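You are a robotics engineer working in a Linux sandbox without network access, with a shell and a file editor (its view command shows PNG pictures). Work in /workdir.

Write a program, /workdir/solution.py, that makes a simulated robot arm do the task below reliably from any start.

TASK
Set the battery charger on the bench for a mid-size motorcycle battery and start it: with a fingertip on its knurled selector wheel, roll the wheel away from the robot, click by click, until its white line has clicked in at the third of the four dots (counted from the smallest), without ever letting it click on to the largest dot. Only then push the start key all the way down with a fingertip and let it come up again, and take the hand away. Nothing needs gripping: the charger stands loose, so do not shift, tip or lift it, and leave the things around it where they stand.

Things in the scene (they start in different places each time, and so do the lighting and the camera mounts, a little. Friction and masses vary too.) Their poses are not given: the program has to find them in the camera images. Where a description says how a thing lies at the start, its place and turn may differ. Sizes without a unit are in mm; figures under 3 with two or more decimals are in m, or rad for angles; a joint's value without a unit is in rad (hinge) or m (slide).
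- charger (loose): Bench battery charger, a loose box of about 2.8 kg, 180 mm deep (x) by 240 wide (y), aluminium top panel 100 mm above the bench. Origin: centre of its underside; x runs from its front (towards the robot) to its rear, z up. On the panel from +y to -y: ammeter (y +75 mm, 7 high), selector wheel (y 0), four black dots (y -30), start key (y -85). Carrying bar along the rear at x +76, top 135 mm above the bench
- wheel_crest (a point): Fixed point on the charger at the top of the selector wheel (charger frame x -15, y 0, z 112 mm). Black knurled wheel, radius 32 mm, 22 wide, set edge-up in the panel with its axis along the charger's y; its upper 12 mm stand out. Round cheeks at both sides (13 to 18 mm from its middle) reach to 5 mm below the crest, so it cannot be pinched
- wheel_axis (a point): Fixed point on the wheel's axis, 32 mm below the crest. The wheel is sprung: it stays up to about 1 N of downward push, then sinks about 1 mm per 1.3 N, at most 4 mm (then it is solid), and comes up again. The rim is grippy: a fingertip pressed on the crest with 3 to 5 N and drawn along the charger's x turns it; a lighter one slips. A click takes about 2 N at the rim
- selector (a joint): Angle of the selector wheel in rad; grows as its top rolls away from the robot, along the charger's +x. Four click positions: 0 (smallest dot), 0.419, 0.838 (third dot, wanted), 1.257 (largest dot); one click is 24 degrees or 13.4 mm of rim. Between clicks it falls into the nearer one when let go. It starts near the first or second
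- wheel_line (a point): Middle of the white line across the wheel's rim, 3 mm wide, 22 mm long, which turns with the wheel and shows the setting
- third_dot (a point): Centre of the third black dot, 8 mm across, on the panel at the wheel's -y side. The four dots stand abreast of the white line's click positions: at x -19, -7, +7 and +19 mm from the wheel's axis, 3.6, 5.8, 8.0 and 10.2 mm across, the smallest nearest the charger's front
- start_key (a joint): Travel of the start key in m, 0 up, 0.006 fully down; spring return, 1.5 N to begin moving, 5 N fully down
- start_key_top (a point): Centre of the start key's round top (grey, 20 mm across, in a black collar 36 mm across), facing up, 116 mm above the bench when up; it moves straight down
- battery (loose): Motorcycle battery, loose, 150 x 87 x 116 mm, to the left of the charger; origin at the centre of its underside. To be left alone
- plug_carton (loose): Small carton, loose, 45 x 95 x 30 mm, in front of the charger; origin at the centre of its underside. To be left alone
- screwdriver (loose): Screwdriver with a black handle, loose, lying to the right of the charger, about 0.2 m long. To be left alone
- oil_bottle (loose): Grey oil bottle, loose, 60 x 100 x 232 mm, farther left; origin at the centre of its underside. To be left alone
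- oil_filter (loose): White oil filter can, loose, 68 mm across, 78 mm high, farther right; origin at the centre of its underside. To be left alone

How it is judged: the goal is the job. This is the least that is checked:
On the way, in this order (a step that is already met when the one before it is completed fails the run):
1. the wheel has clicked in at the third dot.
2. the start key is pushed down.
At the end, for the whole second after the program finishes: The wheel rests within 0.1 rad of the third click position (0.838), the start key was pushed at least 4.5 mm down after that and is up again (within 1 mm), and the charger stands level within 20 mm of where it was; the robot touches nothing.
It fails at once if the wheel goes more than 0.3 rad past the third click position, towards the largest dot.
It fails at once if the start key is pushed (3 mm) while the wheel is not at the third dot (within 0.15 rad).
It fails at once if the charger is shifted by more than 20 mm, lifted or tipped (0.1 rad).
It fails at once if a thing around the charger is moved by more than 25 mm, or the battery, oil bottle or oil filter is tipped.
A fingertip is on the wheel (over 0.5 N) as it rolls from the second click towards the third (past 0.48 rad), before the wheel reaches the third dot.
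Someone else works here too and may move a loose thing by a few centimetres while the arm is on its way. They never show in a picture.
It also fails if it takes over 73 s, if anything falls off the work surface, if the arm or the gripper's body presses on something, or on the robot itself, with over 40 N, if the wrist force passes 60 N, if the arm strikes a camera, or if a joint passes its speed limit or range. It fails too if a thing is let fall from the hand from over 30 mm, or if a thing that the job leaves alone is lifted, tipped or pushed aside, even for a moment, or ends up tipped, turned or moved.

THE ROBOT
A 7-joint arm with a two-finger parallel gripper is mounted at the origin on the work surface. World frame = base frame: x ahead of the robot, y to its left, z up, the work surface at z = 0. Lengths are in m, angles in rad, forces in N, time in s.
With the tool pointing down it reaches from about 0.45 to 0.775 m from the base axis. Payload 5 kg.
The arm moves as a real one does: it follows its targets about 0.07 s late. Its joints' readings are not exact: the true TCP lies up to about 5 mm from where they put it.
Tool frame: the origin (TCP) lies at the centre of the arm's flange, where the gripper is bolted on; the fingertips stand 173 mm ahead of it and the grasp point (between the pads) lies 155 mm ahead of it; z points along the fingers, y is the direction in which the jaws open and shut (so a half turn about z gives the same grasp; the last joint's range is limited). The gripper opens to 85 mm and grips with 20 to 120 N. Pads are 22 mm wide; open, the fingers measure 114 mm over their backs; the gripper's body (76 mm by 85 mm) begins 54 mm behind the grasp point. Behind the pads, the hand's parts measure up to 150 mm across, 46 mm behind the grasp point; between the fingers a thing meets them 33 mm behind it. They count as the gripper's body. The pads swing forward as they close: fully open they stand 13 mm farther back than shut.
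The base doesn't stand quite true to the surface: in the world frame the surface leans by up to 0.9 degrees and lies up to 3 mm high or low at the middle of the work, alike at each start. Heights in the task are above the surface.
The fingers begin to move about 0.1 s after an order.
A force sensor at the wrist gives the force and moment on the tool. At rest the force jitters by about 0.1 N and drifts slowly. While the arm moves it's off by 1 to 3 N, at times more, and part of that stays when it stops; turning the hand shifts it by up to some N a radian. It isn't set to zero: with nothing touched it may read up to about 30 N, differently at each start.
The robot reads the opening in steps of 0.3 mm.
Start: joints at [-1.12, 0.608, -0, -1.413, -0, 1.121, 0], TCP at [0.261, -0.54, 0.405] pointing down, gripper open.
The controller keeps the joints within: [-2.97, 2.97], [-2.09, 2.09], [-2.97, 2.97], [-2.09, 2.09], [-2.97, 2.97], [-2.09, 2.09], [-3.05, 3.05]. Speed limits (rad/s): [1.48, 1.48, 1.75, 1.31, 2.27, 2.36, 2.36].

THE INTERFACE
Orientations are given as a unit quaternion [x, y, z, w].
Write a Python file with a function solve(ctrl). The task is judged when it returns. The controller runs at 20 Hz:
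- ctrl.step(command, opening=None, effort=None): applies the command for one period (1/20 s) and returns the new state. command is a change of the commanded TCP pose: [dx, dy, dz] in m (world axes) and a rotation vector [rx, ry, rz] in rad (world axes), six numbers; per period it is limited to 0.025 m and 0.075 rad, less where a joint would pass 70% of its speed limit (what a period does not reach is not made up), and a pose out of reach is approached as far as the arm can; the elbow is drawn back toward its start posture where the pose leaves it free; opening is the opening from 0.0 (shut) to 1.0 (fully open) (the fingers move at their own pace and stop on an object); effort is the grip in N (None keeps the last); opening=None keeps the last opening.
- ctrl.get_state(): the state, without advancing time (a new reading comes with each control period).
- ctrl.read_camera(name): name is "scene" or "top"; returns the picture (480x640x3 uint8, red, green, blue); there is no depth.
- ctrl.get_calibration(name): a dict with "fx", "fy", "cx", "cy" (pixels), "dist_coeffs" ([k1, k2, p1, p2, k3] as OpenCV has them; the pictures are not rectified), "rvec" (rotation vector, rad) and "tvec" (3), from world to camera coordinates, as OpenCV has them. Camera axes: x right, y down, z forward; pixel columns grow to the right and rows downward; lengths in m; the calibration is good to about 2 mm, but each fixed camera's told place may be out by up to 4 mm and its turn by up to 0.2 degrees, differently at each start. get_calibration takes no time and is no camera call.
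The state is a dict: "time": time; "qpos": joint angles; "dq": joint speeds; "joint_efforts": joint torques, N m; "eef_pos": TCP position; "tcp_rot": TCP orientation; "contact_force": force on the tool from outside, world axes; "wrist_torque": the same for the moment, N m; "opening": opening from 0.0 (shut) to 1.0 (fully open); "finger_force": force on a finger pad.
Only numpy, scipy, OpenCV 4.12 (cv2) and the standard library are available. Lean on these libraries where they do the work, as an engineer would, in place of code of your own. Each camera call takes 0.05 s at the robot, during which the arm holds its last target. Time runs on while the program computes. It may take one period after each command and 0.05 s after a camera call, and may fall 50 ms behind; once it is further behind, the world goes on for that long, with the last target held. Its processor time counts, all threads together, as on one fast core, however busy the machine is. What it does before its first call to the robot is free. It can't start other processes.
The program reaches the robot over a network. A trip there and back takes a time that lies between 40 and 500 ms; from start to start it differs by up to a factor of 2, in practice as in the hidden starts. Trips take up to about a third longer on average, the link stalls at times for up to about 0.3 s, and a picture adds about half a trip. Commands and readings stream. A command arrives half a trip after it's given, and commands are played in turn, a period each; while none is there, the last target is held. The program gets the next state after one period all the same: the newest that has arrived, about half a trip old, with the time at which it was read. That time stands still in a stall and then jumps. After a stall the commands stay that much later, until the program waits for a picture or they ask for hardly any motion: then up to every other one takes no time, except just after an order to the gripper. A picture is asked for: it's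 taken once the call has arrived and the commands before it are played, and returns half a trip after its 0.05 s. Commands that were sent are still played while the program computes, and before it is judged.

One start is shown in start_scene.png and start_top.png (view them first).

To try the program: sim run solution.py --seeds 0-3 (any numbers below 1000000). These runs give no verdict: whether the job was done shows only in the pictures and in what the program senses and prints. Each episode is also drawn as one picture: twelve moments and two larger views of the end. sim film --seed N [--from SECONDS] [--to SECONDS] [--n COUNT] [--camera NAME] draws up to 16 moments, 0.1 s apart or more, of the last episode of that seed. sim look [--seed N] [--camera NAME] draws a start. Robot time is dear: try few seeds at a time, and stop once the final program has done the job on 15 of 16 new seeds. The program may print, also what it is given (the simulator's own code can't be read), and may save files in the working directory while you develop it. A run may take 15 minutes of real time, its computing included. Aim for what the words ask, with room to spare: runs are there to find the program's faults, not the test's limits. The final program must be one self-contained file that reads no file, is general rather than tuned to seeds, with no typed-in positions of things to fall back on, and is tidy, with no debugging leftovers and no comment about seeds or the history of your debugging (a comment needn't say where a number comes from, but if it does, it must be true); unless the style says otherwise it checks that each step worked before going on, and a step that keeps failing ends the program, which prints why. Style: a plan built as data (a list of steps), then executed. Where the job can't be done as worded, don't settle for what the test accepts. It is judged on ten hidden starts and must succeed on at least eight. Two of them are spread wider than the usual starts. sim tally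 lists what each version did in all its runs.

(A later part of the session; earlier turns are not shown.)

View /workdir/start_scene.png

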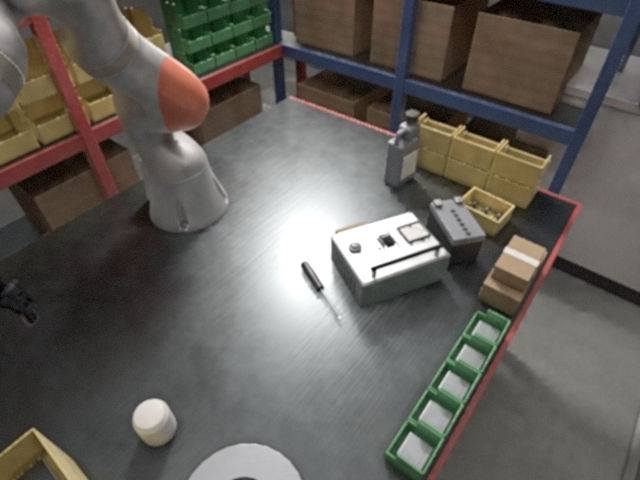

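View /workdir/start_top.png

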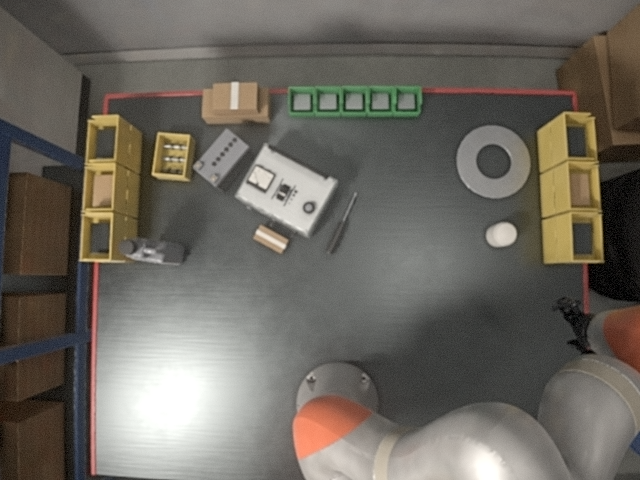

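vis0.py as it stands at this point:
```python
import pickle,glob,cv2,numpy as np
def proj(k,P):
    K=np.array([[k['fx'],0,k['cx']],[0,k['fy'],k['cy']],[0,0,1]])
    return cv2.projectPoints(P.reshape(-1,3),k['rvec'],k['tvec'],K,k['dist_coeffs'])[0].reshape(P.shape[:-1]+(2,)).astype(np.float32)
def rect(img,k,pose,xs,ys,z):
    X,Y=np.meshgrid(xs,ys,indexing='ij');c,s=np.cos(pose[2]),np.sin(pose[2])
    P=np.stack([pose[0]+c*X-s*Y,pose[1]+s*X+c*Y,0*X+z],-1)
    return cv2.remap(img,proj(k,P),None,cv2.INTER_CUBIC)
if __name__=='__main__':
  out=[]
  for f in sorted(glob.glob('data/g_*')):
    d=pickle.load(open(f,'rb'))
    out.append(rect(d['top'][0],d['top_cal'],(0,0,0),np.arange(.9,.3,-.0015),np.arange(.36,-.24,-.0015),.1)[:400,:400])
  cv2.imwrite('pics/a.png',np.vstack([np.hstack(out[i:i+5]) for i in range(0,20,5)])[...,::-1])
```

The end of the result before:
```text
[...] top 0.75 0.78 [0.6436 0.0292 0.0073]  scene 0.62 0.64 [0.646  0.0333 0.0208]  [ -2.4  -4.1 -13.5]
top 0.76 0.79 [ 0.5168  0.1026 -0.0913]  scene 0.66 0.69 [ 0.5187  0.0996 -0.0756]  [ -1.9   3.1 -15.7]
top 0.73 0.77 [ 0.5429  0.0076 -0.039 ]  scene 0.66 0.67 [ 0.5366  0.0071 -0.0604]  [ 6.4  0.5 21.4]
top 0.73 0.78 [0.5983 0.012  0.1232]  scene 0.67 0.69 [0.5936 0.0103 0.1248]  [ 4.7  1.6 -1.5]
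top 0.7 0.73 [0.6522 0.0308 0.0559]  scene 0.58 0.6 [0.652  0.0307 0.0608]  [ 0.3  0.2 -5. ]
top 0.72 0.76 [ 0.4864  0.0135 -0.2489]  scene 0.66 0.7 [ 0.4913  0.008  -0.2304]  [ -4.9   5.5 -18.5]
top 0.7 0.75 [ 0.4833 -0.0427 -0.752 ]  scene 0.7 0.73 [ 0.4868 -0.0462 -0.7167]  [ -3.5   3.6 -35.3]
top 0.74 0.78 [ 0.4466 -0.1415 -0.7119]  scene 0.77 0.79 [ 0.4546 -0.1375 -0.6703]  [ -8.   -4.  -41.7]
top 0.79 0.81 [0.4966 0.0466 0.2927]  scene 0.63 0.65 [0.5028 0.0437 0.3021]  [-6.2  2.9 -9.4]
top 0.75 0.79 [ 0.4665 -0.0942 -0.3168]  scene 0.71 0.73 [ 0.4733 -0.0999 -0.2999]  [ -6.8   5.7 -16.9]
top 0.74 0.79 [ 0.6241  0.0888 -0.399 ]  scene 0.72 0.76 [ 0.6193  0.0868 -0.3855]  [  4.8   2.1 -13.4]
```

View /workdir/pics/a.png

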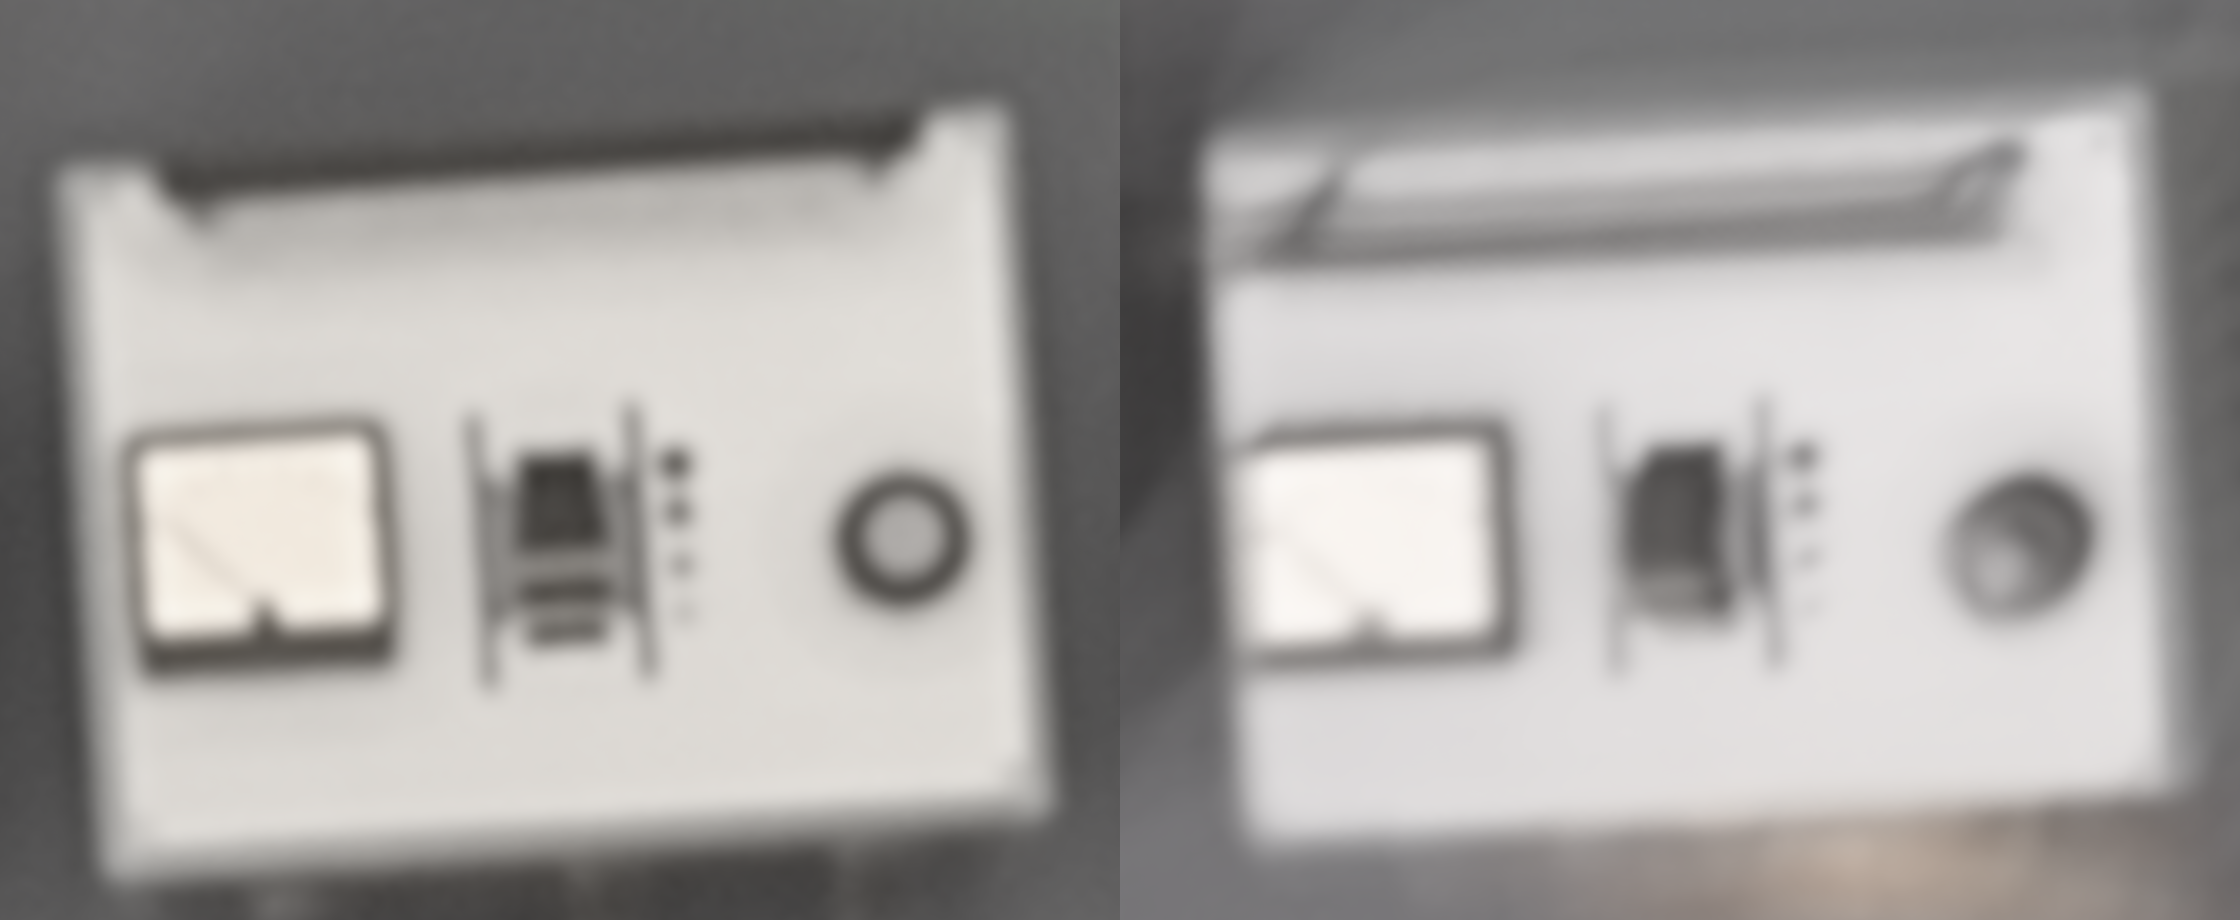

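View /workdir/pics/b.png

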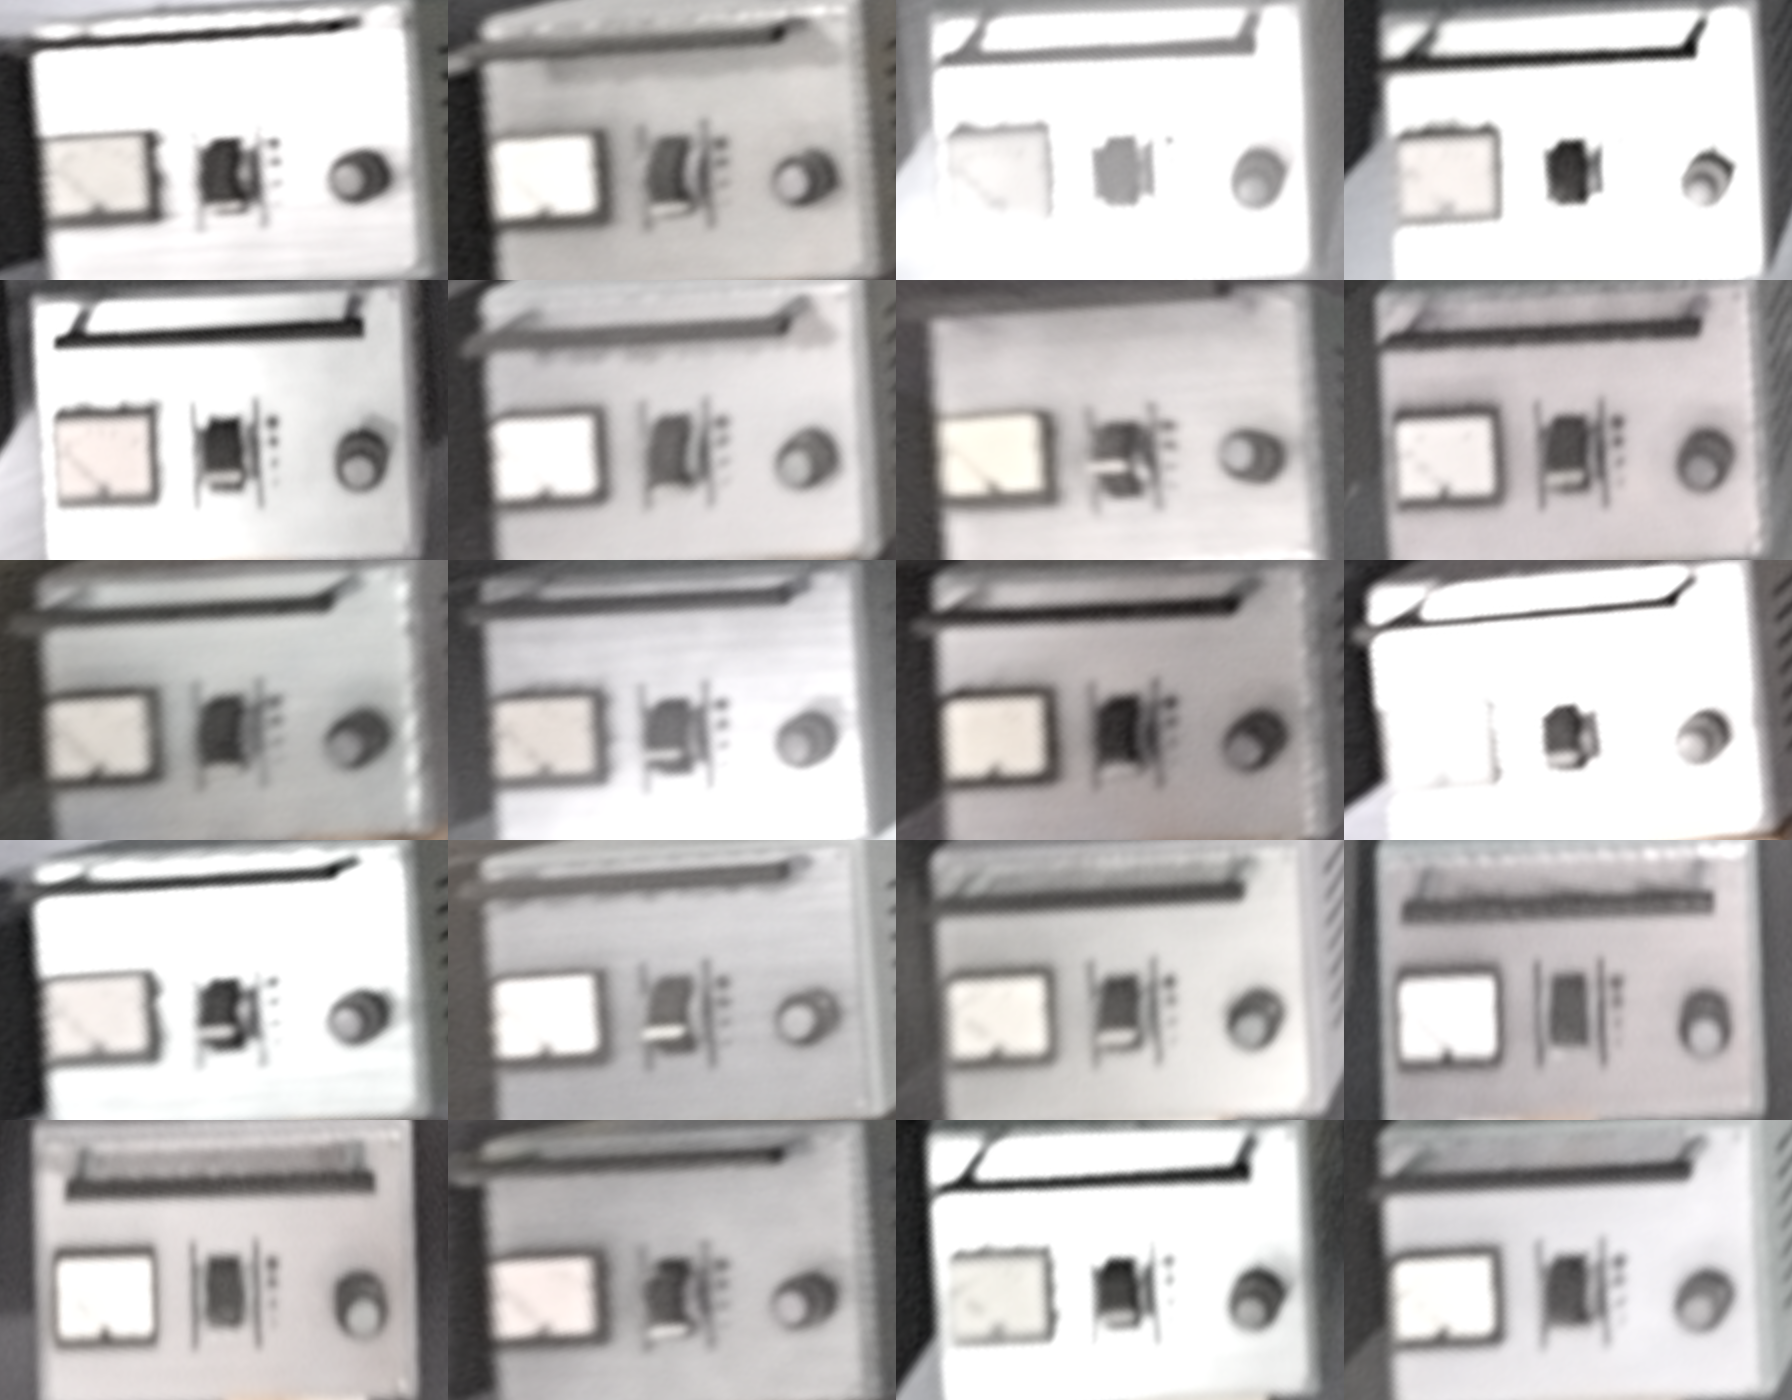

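```bash
cd /workdir; cat > vis2.py <<'E'
from vis0 import *
from scipy.optimize import minimize
G=dict(mx=-10,mhx=28,mhy=33,fr=3.5,kx=-22,ch=106,lx=35,ly=20,lw=1,barz=5,barx=5,bary=100,meter=1.1,key=.7,cheek=.8,cside=.4,dark=.25,blur=2.2,blurs=2.2,frame=.3,collar=.3,line=.3)
RES=.5
XS=np.arange(-70,50,RES);YS=np.arange(-114,114,RES)
def box(x0,x1,y0,y1,z0,z1): return np.array([(x,y,z) for x in (x0,x1) for y in (y0,y1) for z in (z0,z1)],float)
t=np.linspace(0,2*np.pi,24,endpoint=False)
def cyl(x,y,r,z0,z1): return np.vstack([np.c_[x+r*np.cos(t),y+r*np.sin(t),0*t+z] for z in (z0,z1)])
def arc(r,y0,y1,a0=None,a1=None):
    if a0 is None: a1=np.arccos(20/r);a0=-a1
    a=np.linspace(a0,a1,13);return np.vstack([np.c_[-15+r*np.sin(a),0*a+y,80+r*np.cos(a)] for y in (y0,y1)])
def render(eye,g,sel,blur):
    S=[]
    for s in (-1,1): S.append((box(-15-g['lx'],-15+g['lx'],s*g['ly']-g['lw'],s*g['ly']+g['lw'],100,100),g['line']))
    for x,d in zip((-19,-7,7,19),(3.6,5.8,8,10.2)): S.append((cyl(-15+x,-30,d/2,100,100),g['dark']))
    S.append((box(g['mx']-g['mhx'],g['mx']+g['mhx'],75-g['mhy'],75+g['mhy'],100,107),g['frame']))
    f=g['fr'];S.append((box(g['mx']-g['mhx']+f,g['mx']+g['mhx']-f,75-g['mhy']+f,75+g['mhy']-f,107,107),g['meter']))
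    n=np.sign(eye[1])
    S.append((arc(27,-n*13,-n*18),g['cheek']));S.append((arc(32,-11,11),g['dark']))
    a=sel*.419-.628
    S.append((arc(32,-11,11,a-.047,a+.047),1.1))
    S.append((arc(27,n*13,n*18),g['cheek']));S.append((arc(27,n*18,n*18),g['cside']))
    S.append((cyl(g['kx'],-85,18,100,g['ch']),g['collar']));S.append((cyl(g['kx'],-85,10,g['ch'],116),g['key']*.7));S.append((cyl(g['kx'],-85,10,116,116),g['key']))
    R=.25
    im=np.full((len(XS)*2,len(YS)*2),200,np.uint8)
    for P,v in S:
        q=eye[:2]+(P[:,:2]-eye[:2])*((eye[2]-100)/(eye[2]-P[:,2]))[:,None]
        q=((q-[XS[0],YS[0]])/R+.5)[:,::-1]
        cv2.fillConvexPoly(im,cv2.convexHull(np.round(q*16).astype(np.int32)),int(np.clip(v*200,0,255)),cv2.LINE_AA,4)
    im=cv2.resize(im,None,fx=.5,fy=.5,interpolation=cv2.INTER_AREA).astype(np.float32)
    return cv2.GaussianBlur(im,(0,0),blur/RES)
def eye_of(k,p):
    e=-cv2.Rodrigues(k['rvec'])[0].T@k['tvec'];c,s=np.cos(p[2]),np.sin(p[2]);d=e[:2]-p[:2]
    return np.array([c*d[0]+s*d[1],-s*d[0]+c*d[1],e[2]])*1000
def align(g,k,p,T):
    r=rect(g,k,p,XS/1000,YS/1000,.1)
    cc,W=cv2.findTransformECC(T,r,np.eye(2,3,dtype=np.float32),cv2.MOTION_EUCLIDEAN,(3,30,1e-4),None,1)
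    o=np.array([-YS[0],-XS[0]])/RES;d=(W@np.r_[o,1]-o)[::-1]*RES/1000
    c,s=np.cos(p[2]),np.sin(p[2])
    return cc,np.array([p[0]+c*d[0]-s*d[1],p[1]+s*d[0]+c*d[1],p[2]-np.arctan2(W[1,0],W[0,0])])
if __name__=='__main__':
  cv2.setNumThreads(1)
  poses=pickle.load(open('poses.pkl','rb'));D=[]
  for f,ps in zip(sorted(glob.glob('data/g_*')),poses):
    d=pickle.load(open(f,'rb'))
    for c,p in zip(('top','scene'),ps):
        D.append(dict(c=c,g=cv2.cvtColor(d[c][0],cv2.COLOR_RGB2GRAY).astype(np.float32),k=d[c+'_cal'],p=p+[0,0,.05],sel=0))
  bl=lambda g,e:g['blur'] if e['c']=='top' else g['blurs']
  from scipy.optimize import least_squares
  for it in range(4):
    for i,e in enumerate(D):
        for _ in range(2):
            if e['c']=='top':
                r=[align(e['g'],e['k'],e['p'],render(eye_of(e['k'],e['p']),G,s,bl(G,e))) for s in (0,1)]
                e['sel']=int(r[1][0]>r[0][0]);e['cc'],e['p']=r[e['sel']]
            else:
                e['sel']=D[i-1]['sel'];e['cc'],e['p']=align(e['g'],e['k'],e['p'],render(eye_of(e['k'],e['p']),G,e['sel'],bl(G,e)))
        e['r']=rect(e['g'],e['k'],e['p'],XS/1000,YS/1000,.1)
    print(np.round([e['cc'] for e in D],2))
    if it==3:break
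    keys=[k for k in G if not k.startswith('bar')];sc=np.array([.05 if abs(G[k])<1.3 else .5 for k in keys]);x0=np.array([G[k] for k in keys],float)
    use=[e for e in D if np.mean(e['r']>250)<.3]
    M=(abs(YS)<108)[None]&((XS>-55)&(XS<28))[:,None];M[1::3]=0;M[2::3]=0;M[:,1::3]=0;M[:,2::3]=0
    X,Y=np.meshgrid(XS,YS,indexing='ij');X=X[M]/100;Y=Y[M]/100
    def res(x):
        g=dict(zip(keys,x0+x*sc));o=[]
        for e in use:
            T=render(eye_of(e['k'],e['p']),g,e['sel'],bl(g,e));gx,gy=np.gradient(T);gx=gx[M];gy=gy[M];T=T[M]
            A=np.c_[T,T*X,T*Y,0*T+1,gx,gy,gx*Y-gy*X];b=e['r'][M]/e['r'].std()
            o.append(A@np.linalg.lstsq(A,b,rcond=None)[0]-b)
        return np.concatenate(o)
    x=np.zeros(len(keys))
    for _ in range(2):
        r0=res(x);J=np.array([(res(x+v)-res(x-v))/2 for v in np.eye(len(x))]).T
        x-=np.linalg.solve(J.T@J+3*np.eye(len(x)),J.T@r0)
    G.update(zip(keys,x0+x*sc));print({k:round(float(v),2) for k,v in G.items()})
  print(np.round([(D[i]['p']-D[i+1]['p'])*1000 for i in range(0,40,2)],1))
  pickle.dump([(e['p'],e['sel']) for e in D],open('poses2.pkl','wb'))
  o=[]
  for c in('top','scene'):
    E=[e for e in D if e['c']==c]
    X=np.arange(.12,-.11,-.0005);Y=np.arange(.14,-.14,-.0005)
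    a=np.mean([e['r'] for e in E],0)[::-1,::-1];b=np.mean([render(eye_of(e['k'],e['p']),G,e['sel'],bl(G,e)) for e in E],0)[::-1,::-1]
    o.append(np.vstack([a,b,np.mean([rect(e['g'],e['k'],e['p'],X,Y,.1) for e in E],0)[:,52:508]]))
  cv2.imwrite('pics/a.png',cv2.resize(np.hstack(o),None,fx=2,fy=2))
E
time python vis2.py
```

View /workdir/pics/a.png

```text
[0.89 0.88 0.87 0.83 0.9  0.83 0.89 0.8  0.89 0.86 0.85 0.88 0.91 0.9
 0.92 0.92 0.86 0.87 0.91 0.81 0.91 0.89 0.88 0.7  0.91 0.87 0.82 0.77
 0.88 0.84 0.84 0.72 0.86 0.83 0.88 0.86 0.91 0.84 0.9  0.93]
{'mx': -9.15, 'mhx': 29.79, 'mhy': 34.89, 'fr': 5.74, 'kx': -20.37, 'ch': 108.09, 'lx': 33.78, 'ly': 19.73, 'lw': 0.88, 'barz': 5.0, 'barx': 5.0, 'bary': 100.0, 'meter': 1.13, 'key': 0.83, 'cheek': 0.74, 'cside': 0.59, 'dark': 0.53, 'blur': 2.81, 'blurs': 2.96, 'frame': 0.57, 'collar': 0.54, 'line': 0.38}
[0.91 0.85 0.91 0.89 0.94 0.77 0.91 0.76 0.93 0.81 0.86 0.92 0.93 0.93
 0.93 0.95 0.86 0.9  0.94 0.81 0.95 0.93 0.93 0.68 0.92 0.84 0.84 0.83
 0.91 0.87 0.84 0.79 0.88 0.86 0.91 0.91 0.94 0.79 0.92 0.94]
{'mx': -9.46, 'mhx': 30.21, 'mhy': 35.28, 'fr': 6.28, 'kx': -20.15, 'ch': 108.53, 'lx': 33.86, 'ly': 19.75, 'lw': 0.79, 'barz': 5.0, 'barx': 5.0, 'bary': 100.0, 'meter': 1.1, 'key': 0.89, 'cheek': 0.8, 'cside': 0.7, 'dark': 0.65, 'blur': 2.81, 'blurs': 3.01, 'frame': 0.69, 'collar': 0.66, 'line': 0.49}
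[0.91 0.84 0.91 0.89 0.94 0.77 0.91 0.75 0.94 0.8  0.86 0.92 0.93 0.93
 0.93 0.96 0.86 0.9  0.94 0.81 0.94 0.93 0.94 0.68 0.92 0.84 0.84 0.84
 0.91 0.88 0.84 0.79 0.88 0.86 0.91 0.92 0.94 0.79 0.92 0.94]
{'mx': -9.49, 'mhx': 30.25, 'mhy': 35.32, 'fr': 6.32, 'kx': -20.07, 'ch': 108.74, 'lx': 33.92, 'ly': 19.75, 'lw': 0.75, 'barz': 5.0, 'barx': 5.0, 'bary': 100.0, 'meter': 1.08, 'key': 0.9, 'cheek': 0.82, 'cside': 0.73, 'dark': 0.68, 'blur': 2.8, 'blurs': 3.0, 'frame': 0.72, 'collar': 0.7, 'line': 0.52}
[0.91 0.85 0.91 0.89 0.94 0.77 0.92 0.76 0.93 0.8  0.86 0.92 0.93 0.94
 0.93 0.96 0.87 0.9  0.94 0.82 0.94 0.92 0.93 0.68 0.92 0.84 0.85 0.83
 0.92 0.88 0.85 0.78 0.89 0.85 0.92 0.91 0.94 0.79 0.92 0.94]
[[  9.7  -5.6  -0.2]
 [  1.2  -2.1   0.3]
 [ 10.8  -3.9 -13.5]
 [ -2.2   4.4  -2.3]
 [  0.7  -1.   -9.5]
 [  0.7  -4.4   9. ]
 [ -0.3  -4.3   0.1]
 [  2.2  -5.5  -8.2]
 [ -4.    1.5  -0.6]
 [ -0.7  -7.5  -7.7]
 [  0.1   0.7  -4.3]
 [  9.9  -4.   12.5]
 [  6.9  -1.9  -0.3]
 [  1.9  -1.6  -0.3]
 [ -2.9   3.5  -7.5]
 [  1.3   0.4   2.1]
 [ -3.1  -7.2  -0.3]
 [ -3.9   0.2  -0.4]
 [ -4.5   3.   -4.9]
 [  6.9  -0.6  -0.9]]
[ WARN:0@61.746] global loadsave.cpp:1063 imwrite_ Unsupported depth image for selected encoder is fallbacked to CV_8U.

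real	1m2.113s
user	1m19.544s
sys	0m9.031s
```

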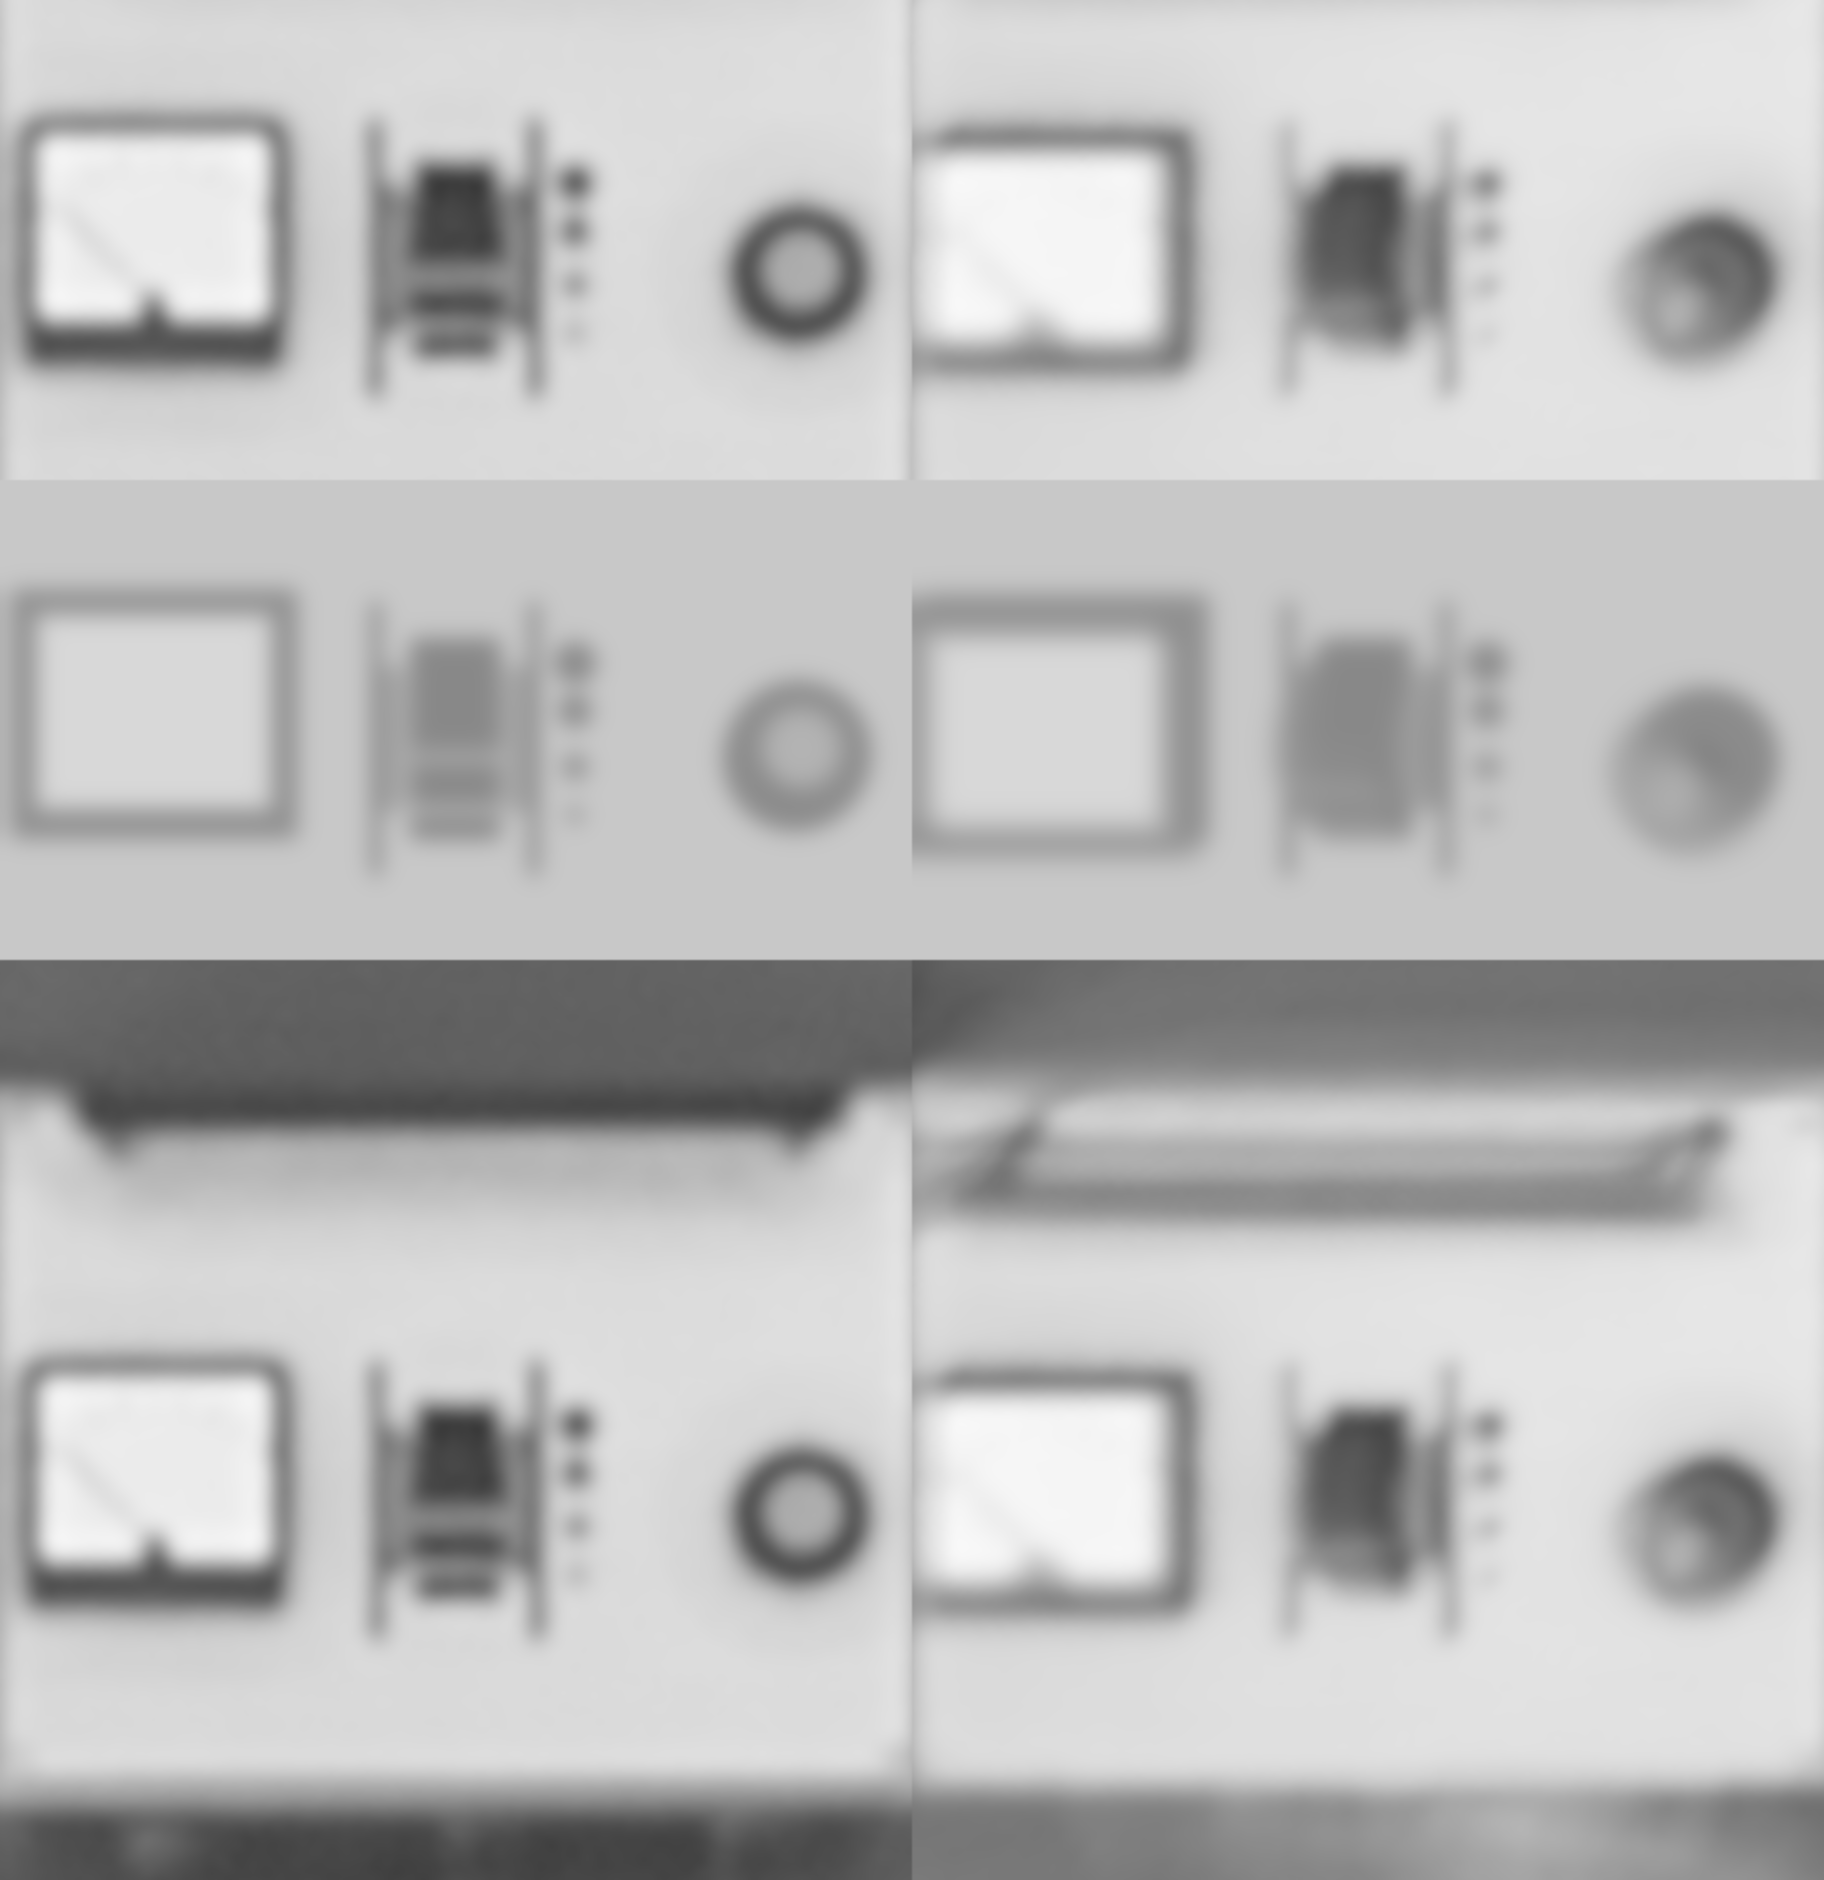

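```bash
cd /workdir; mkdir -p logs; cat > base.py <<'E'
import cv2
import numpy as np
from scipy.spatial.transform import Rotation
MM=1e-3
cv2.setNumThreads(1)
PANEL_Z=100
def block(x0,x1,y0,y1,z0,z1): return np.array([(x,y,z) for x in (x0,x1) for y in (y0,y1) for z in (z0,z1)],float)
def post(x,y,r,z0,z1):
    t=np.linspace(0,2*np.pi,24,endpoint=False)
    return np.array([(x+r*np.cos(a),y+r*np.sin(a),z) for a in t for z in (z0,z1)])
def arc(r,y0,y1,a0=None,a1=None):
    if a0 is None: a1=np.arccos(20/r);a0=-a1
    return np.array([(-15+r*np.sin(a),y,80+r*np.cos(a)) for a in np.linspace(a0,a1,13) for y in (y0,y1)])
XS=np.arange(-60,35.);YS=np.arange(-112,113.)
def render(eye):
    n=1 if eye[1]>0 else -1
    S=[(block(-49,19,y-.8,y+.8,100,100),.1) for y in (-20,20)]
    S+=[(post(-15+x,-30,d/2,100,100),.1) for x,d in zip((-19,-7,7,19),(3.6,5.8,8,10.2))]
    S+=[(block(-38,18,42,108,100,107),.1),(block(-34,14,46,104,107,107),1.2),(arc(27,-n*13,-n*18),.5),(arc(32,-11,11),.1),(arc(27,n*13,n*18),.5),(post(-20,-85,18,100,108),.1),(post(-20,-85,10,108,116),.35),(post(-20,-85,10,116,116),.65)]
    im=np.full((len(XS)*4,len(YS)*4),200,np.uint8)
    for P,v in S:
        q=eye[:2]+(P[:,:2]-eye[:2])*((eye[2]-100)/(eye[2]-P[:,2]))[:,None]
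        q=((q-[XS[0],YS[0]])*4+1.5)[:,::-1]
        cv2.fillConvexPoly(im,cv2.convexHull(np.round(q*16).astype(np.int32)),int(v*200),cv2.LINE_8,4)
    return cv2.GaussianBlur(cv2.resize(im,None,fx=.25,fy=.25,interpolation=cv2.INTER_AREA).astype(np.float32),(0,0),2.6)
def proj(k,P):
    c=P@cv2.Rodrigues(k['rvec'])[0].T+k['tvec'];u=c[...,:2]/c[...,2:]
    u=u*(1+k['dist_coeffs'][0]*(u*u).sum(-1,keepdims=True))
    return (u*[k['fx'],k['fy']]+[k['cx'],k['cy']]).astype(np.float32)
def world(p,P):
    return Rotation.from_euler('z',p[2]).apply(np.reshape(P,(-1,3))*MM).reshape(np.shape(P))+[p[0],p[1],0]
def rect(g,k,p,xs,ys,z=100):
    X,Y=np.meshgrid(xs,ys,indexing='ij')
    return cv2.remap(g,proj(k,world(p,np.stack([X,Y,0*X+z],-1))),None,cv2.INTER_CUBIC)
def eye_of(k,p):
    e=-cv2.Rodrigues(k['rvec'])[0].T@k['tvec']
    return Rotation.from_euler('z',-p[2]).apply(e-[p[0],p[1],0])/MM
def lin(im): return (cv2.cvtColor(im,cv2.COLOR_RGB2GRAY).astype(np.float32)/255)**2
def find(im,k):
    g=lin(im);best=(-1,);gx=np.arange(-350,350,4.)
    for a in np.radians(np.arange(-80,81,5)):
        p=(.58,0,a)
        _,v,_,l=cv2.minMaxLoc(cv2.matchTemplate(rect(g,k,p,gx,gx),render(eye_of(k,p))[::4,::4].copy(),cv2.TM_CCOEFF_NORMED))
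        if v>best[0]: best=(v,np.r_[world(p,np.array([gx[l[1]]-XS[0],gx[l[0]]-YS[0],0]))[:2],a])
    p=best[1]
    for _ in range(2):
        cc,W=cv2.findTransformECC(render(eye_of(k,p)),rect(g,k,p,XS,YS),np.eye(2,3,dtype=np.float32),cv2.MOTION_EUCLIDEAN,(3,30,1e-4),None,1)
        o=np.array([-YS[0],-XS[0]]);d=(W@np.r_[o,1]-o)[::-1]
        p=np.r_[world(p,np.r_[d,0])[:2],p[2]-np.arctan2(W[1,0],W[0,0])]
    return p,cc
E
cat > rec.py <<'E'
import pickle as _pk, time as _tm
class _Rec:
    def __init__(s,c): s.c=c;s.log=[];s.pics=[];s.tag=''
    def step(s,cmd,**k):
        st=s.c.step(cmd,**k);s.log.append((np.array(cmd),st,s.tag));return st
    def get_state(s): return s.c.get_state()
    def get_calibration(s,n): return s.c.get_calibration(n)
    def read_camera(s,n):
        im=s.c.read_camera(n);s.pics.append((n,im,s.c.get_calibration(n),s.c.get_state(),s.tag));return im
_solve=solve
def solve(ctrl):
    r=_Rec(ctrl)
    try: _solve(r)
    finally:
        f='logs/%d.pkl'%_tm.time_ns();_pk.dump((r.log,r.pics),open(f,'wb'));print('log',f)
E
cat > e1.py <<'E'
def solve(c):
    st=c.get_state();cur=[st['eef_pos'].copy(),Rotation.from_quat(st['tcp_rot'])]
    def hold(n):
        for _ in range(n): s=c.step(np.zeros(6),opening=0.)
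        return s
    def go(tip,yaw,v=.3,smooth=True):
        R=Rotation.from_euler('xz',[np.pi,yaw]);d=np.r_[tip+[0,0,.173]-cur[0],(R*cur[1].inv()).as_rotvec()]
        n=int(max(np.linalg.norm(d[:3])/v*(1.5 if smooth else 1),np.linalg.norm(d[3:])/.7,.2)*20)
        u=np.linspace(0,1,n+1)
        if smooth:u=u*u*(3-2*u)
        for f in np.diff(u): c.step(d*f,opening=0.)
        cur[:]=[tip+[0,0,.173],R]
    def look(names):
        o=[]
        for n in names:
            try:
                p,cc=find(c.read_camera(n),c.get_calibration(n));print(n,p.round(4),round(cc,2),c.get_state()['time']);o.append(p)
            except cv2.error: print('fail')
        return np.mean(o,0)
    p=look(['top','scene']);W=lambda *a:world(p,np.array(a,float))
    side=Rotation.from_euler('z',-.45).apply(W(-15,0,220))
    go(side,p[2]);s=hold(12);print('err',s['eef_pos']-cur[0]);p=look(['top','scene'])
    go(W(-15,0,190),p[2]);hold(10);look(['top','scene'])
    go(W(-15,0,150),p[2]);hold(10);look(['scene'])
    go(W(30,-50,112),p[2]);hold(10);c.read_camera('scene')
    go(W(30,-50,130),p[2])
    go(W(-21,0,130),p[2]);s=hold(12);print('err',s['eef_pos']-cur[0]);c.read_camera('scene')
    c.tag='down';F=[]
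    for i in range(250):
        s=c.step([0,0,-.00015,0,0,0]);cur[0][2]-=.00015;F.append(s['contact_force'][2])
        if i>40 and F[-1]-np.median(F[25:40])>3.0:break
    c.tag='hold';hold(20);c.read_camera('scene')
    c.tag='roll';t=cur[0]-[0,0,.173];ex=W(1,0,0)-W(0,0,0)
    go(t+13.4*ex,p[2],.006,False);c.tag='hold';hold(20)
    c.tag='up';go(t+13.4*ex+[0,0,.012],p[2],.006,False);hold(10)
    c.tag='';go(W(-15,0,170),p[2]);c.read_camera('scene');go(side,p[2]);hold(5);look(['top','scene'])
E
cat base.py e1.py rec.py > t.py; sim run t.py --seeds 0-1
```

```text
seed 0: ran (30.08 s, 1.43 s of it while the program computed)
  peaks (forces smoothed over 0.04 s; joint_speed as a share of its limit): {'wrist_N': 6.66, 'joint_speed': 0.45}
  printed:
    top [ 0.5851 -0.0882 -0.3845] 0.89 0.5
    scene [ 0.5747 -0.0848 -0.3813] 0.8 1.2167
    err [ 1.38484473e-05  2.01980919e-05 -8.94226081e-06]
    top [ 0.5851 -0.0883 -0.3828] 0.9 4.1
    scene [ 0.5748 -0.0852 -0.3778] 0.78 4.7667
    top [ 0.5835 -0.0868 -0.41  ] 0.48 7.275
    scene [ 0.5747 -0.0847 -0.3811] 0.79 7.8833
    scene [ 0.5751 -0.0848 -0.3825] 0.74 9.3583
    err [-8.29973268e-07  4.01713500e-05  2.29346522e-05]
    top [ 0.5851 -0.0883 -0.3833] 0.9 27.9667
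    scene [ 0.5747 -0.0852 -0.378 ] 0.78 28.4167
    log logs/1799220359495642106.pkl
seed 1: ran (30.08 s, 1.37 s of it while the program computed)
  peaks (forces smoothed over 0.04 s; joint_speed as a share of its limit): {'wrist_N': 5.7, 'joint_speed': 0.52}
  printed:
    top [ 0.4857 -0.0905 -0.1738] 0.88 0.5167
    scene [ 0.488  -0.0952 -0.1753] 0.79 1.25
    err [9.09488527e-06 1.31507375e-05 3.43432944e-06]
    top [ 0.4856 -0.0905 -0.1749] 0.89 4.0917
    scene [ 0.4879 -0.0952 -0.1761] 0.79 4.7333
    top [ 0.4783 -0.1615  1.1701] 0.45 7.0167
    scene [ 0.488  -0.0952 -0.176 ] 0.78 7.6583
    scene [ 0.4885 -0.0951 -0.1736] 0.74 9.1167
    err [-4.09473583e-06  2.22043507e-05  1.48278318e-05]
    top [ 0.4855 -0.0905 -0.1751] 0.88 27.975
    scene [ 0.4879 -0.0952 -0.176 ] 0.78 28.6417
    log logs/1799220359991909551.pkl
seed 0 drawn, picture: /workdir/pics/film_22_0.png
seed 1 drawn, picture: /workdir/pics/film_22_1.png
2 run
```

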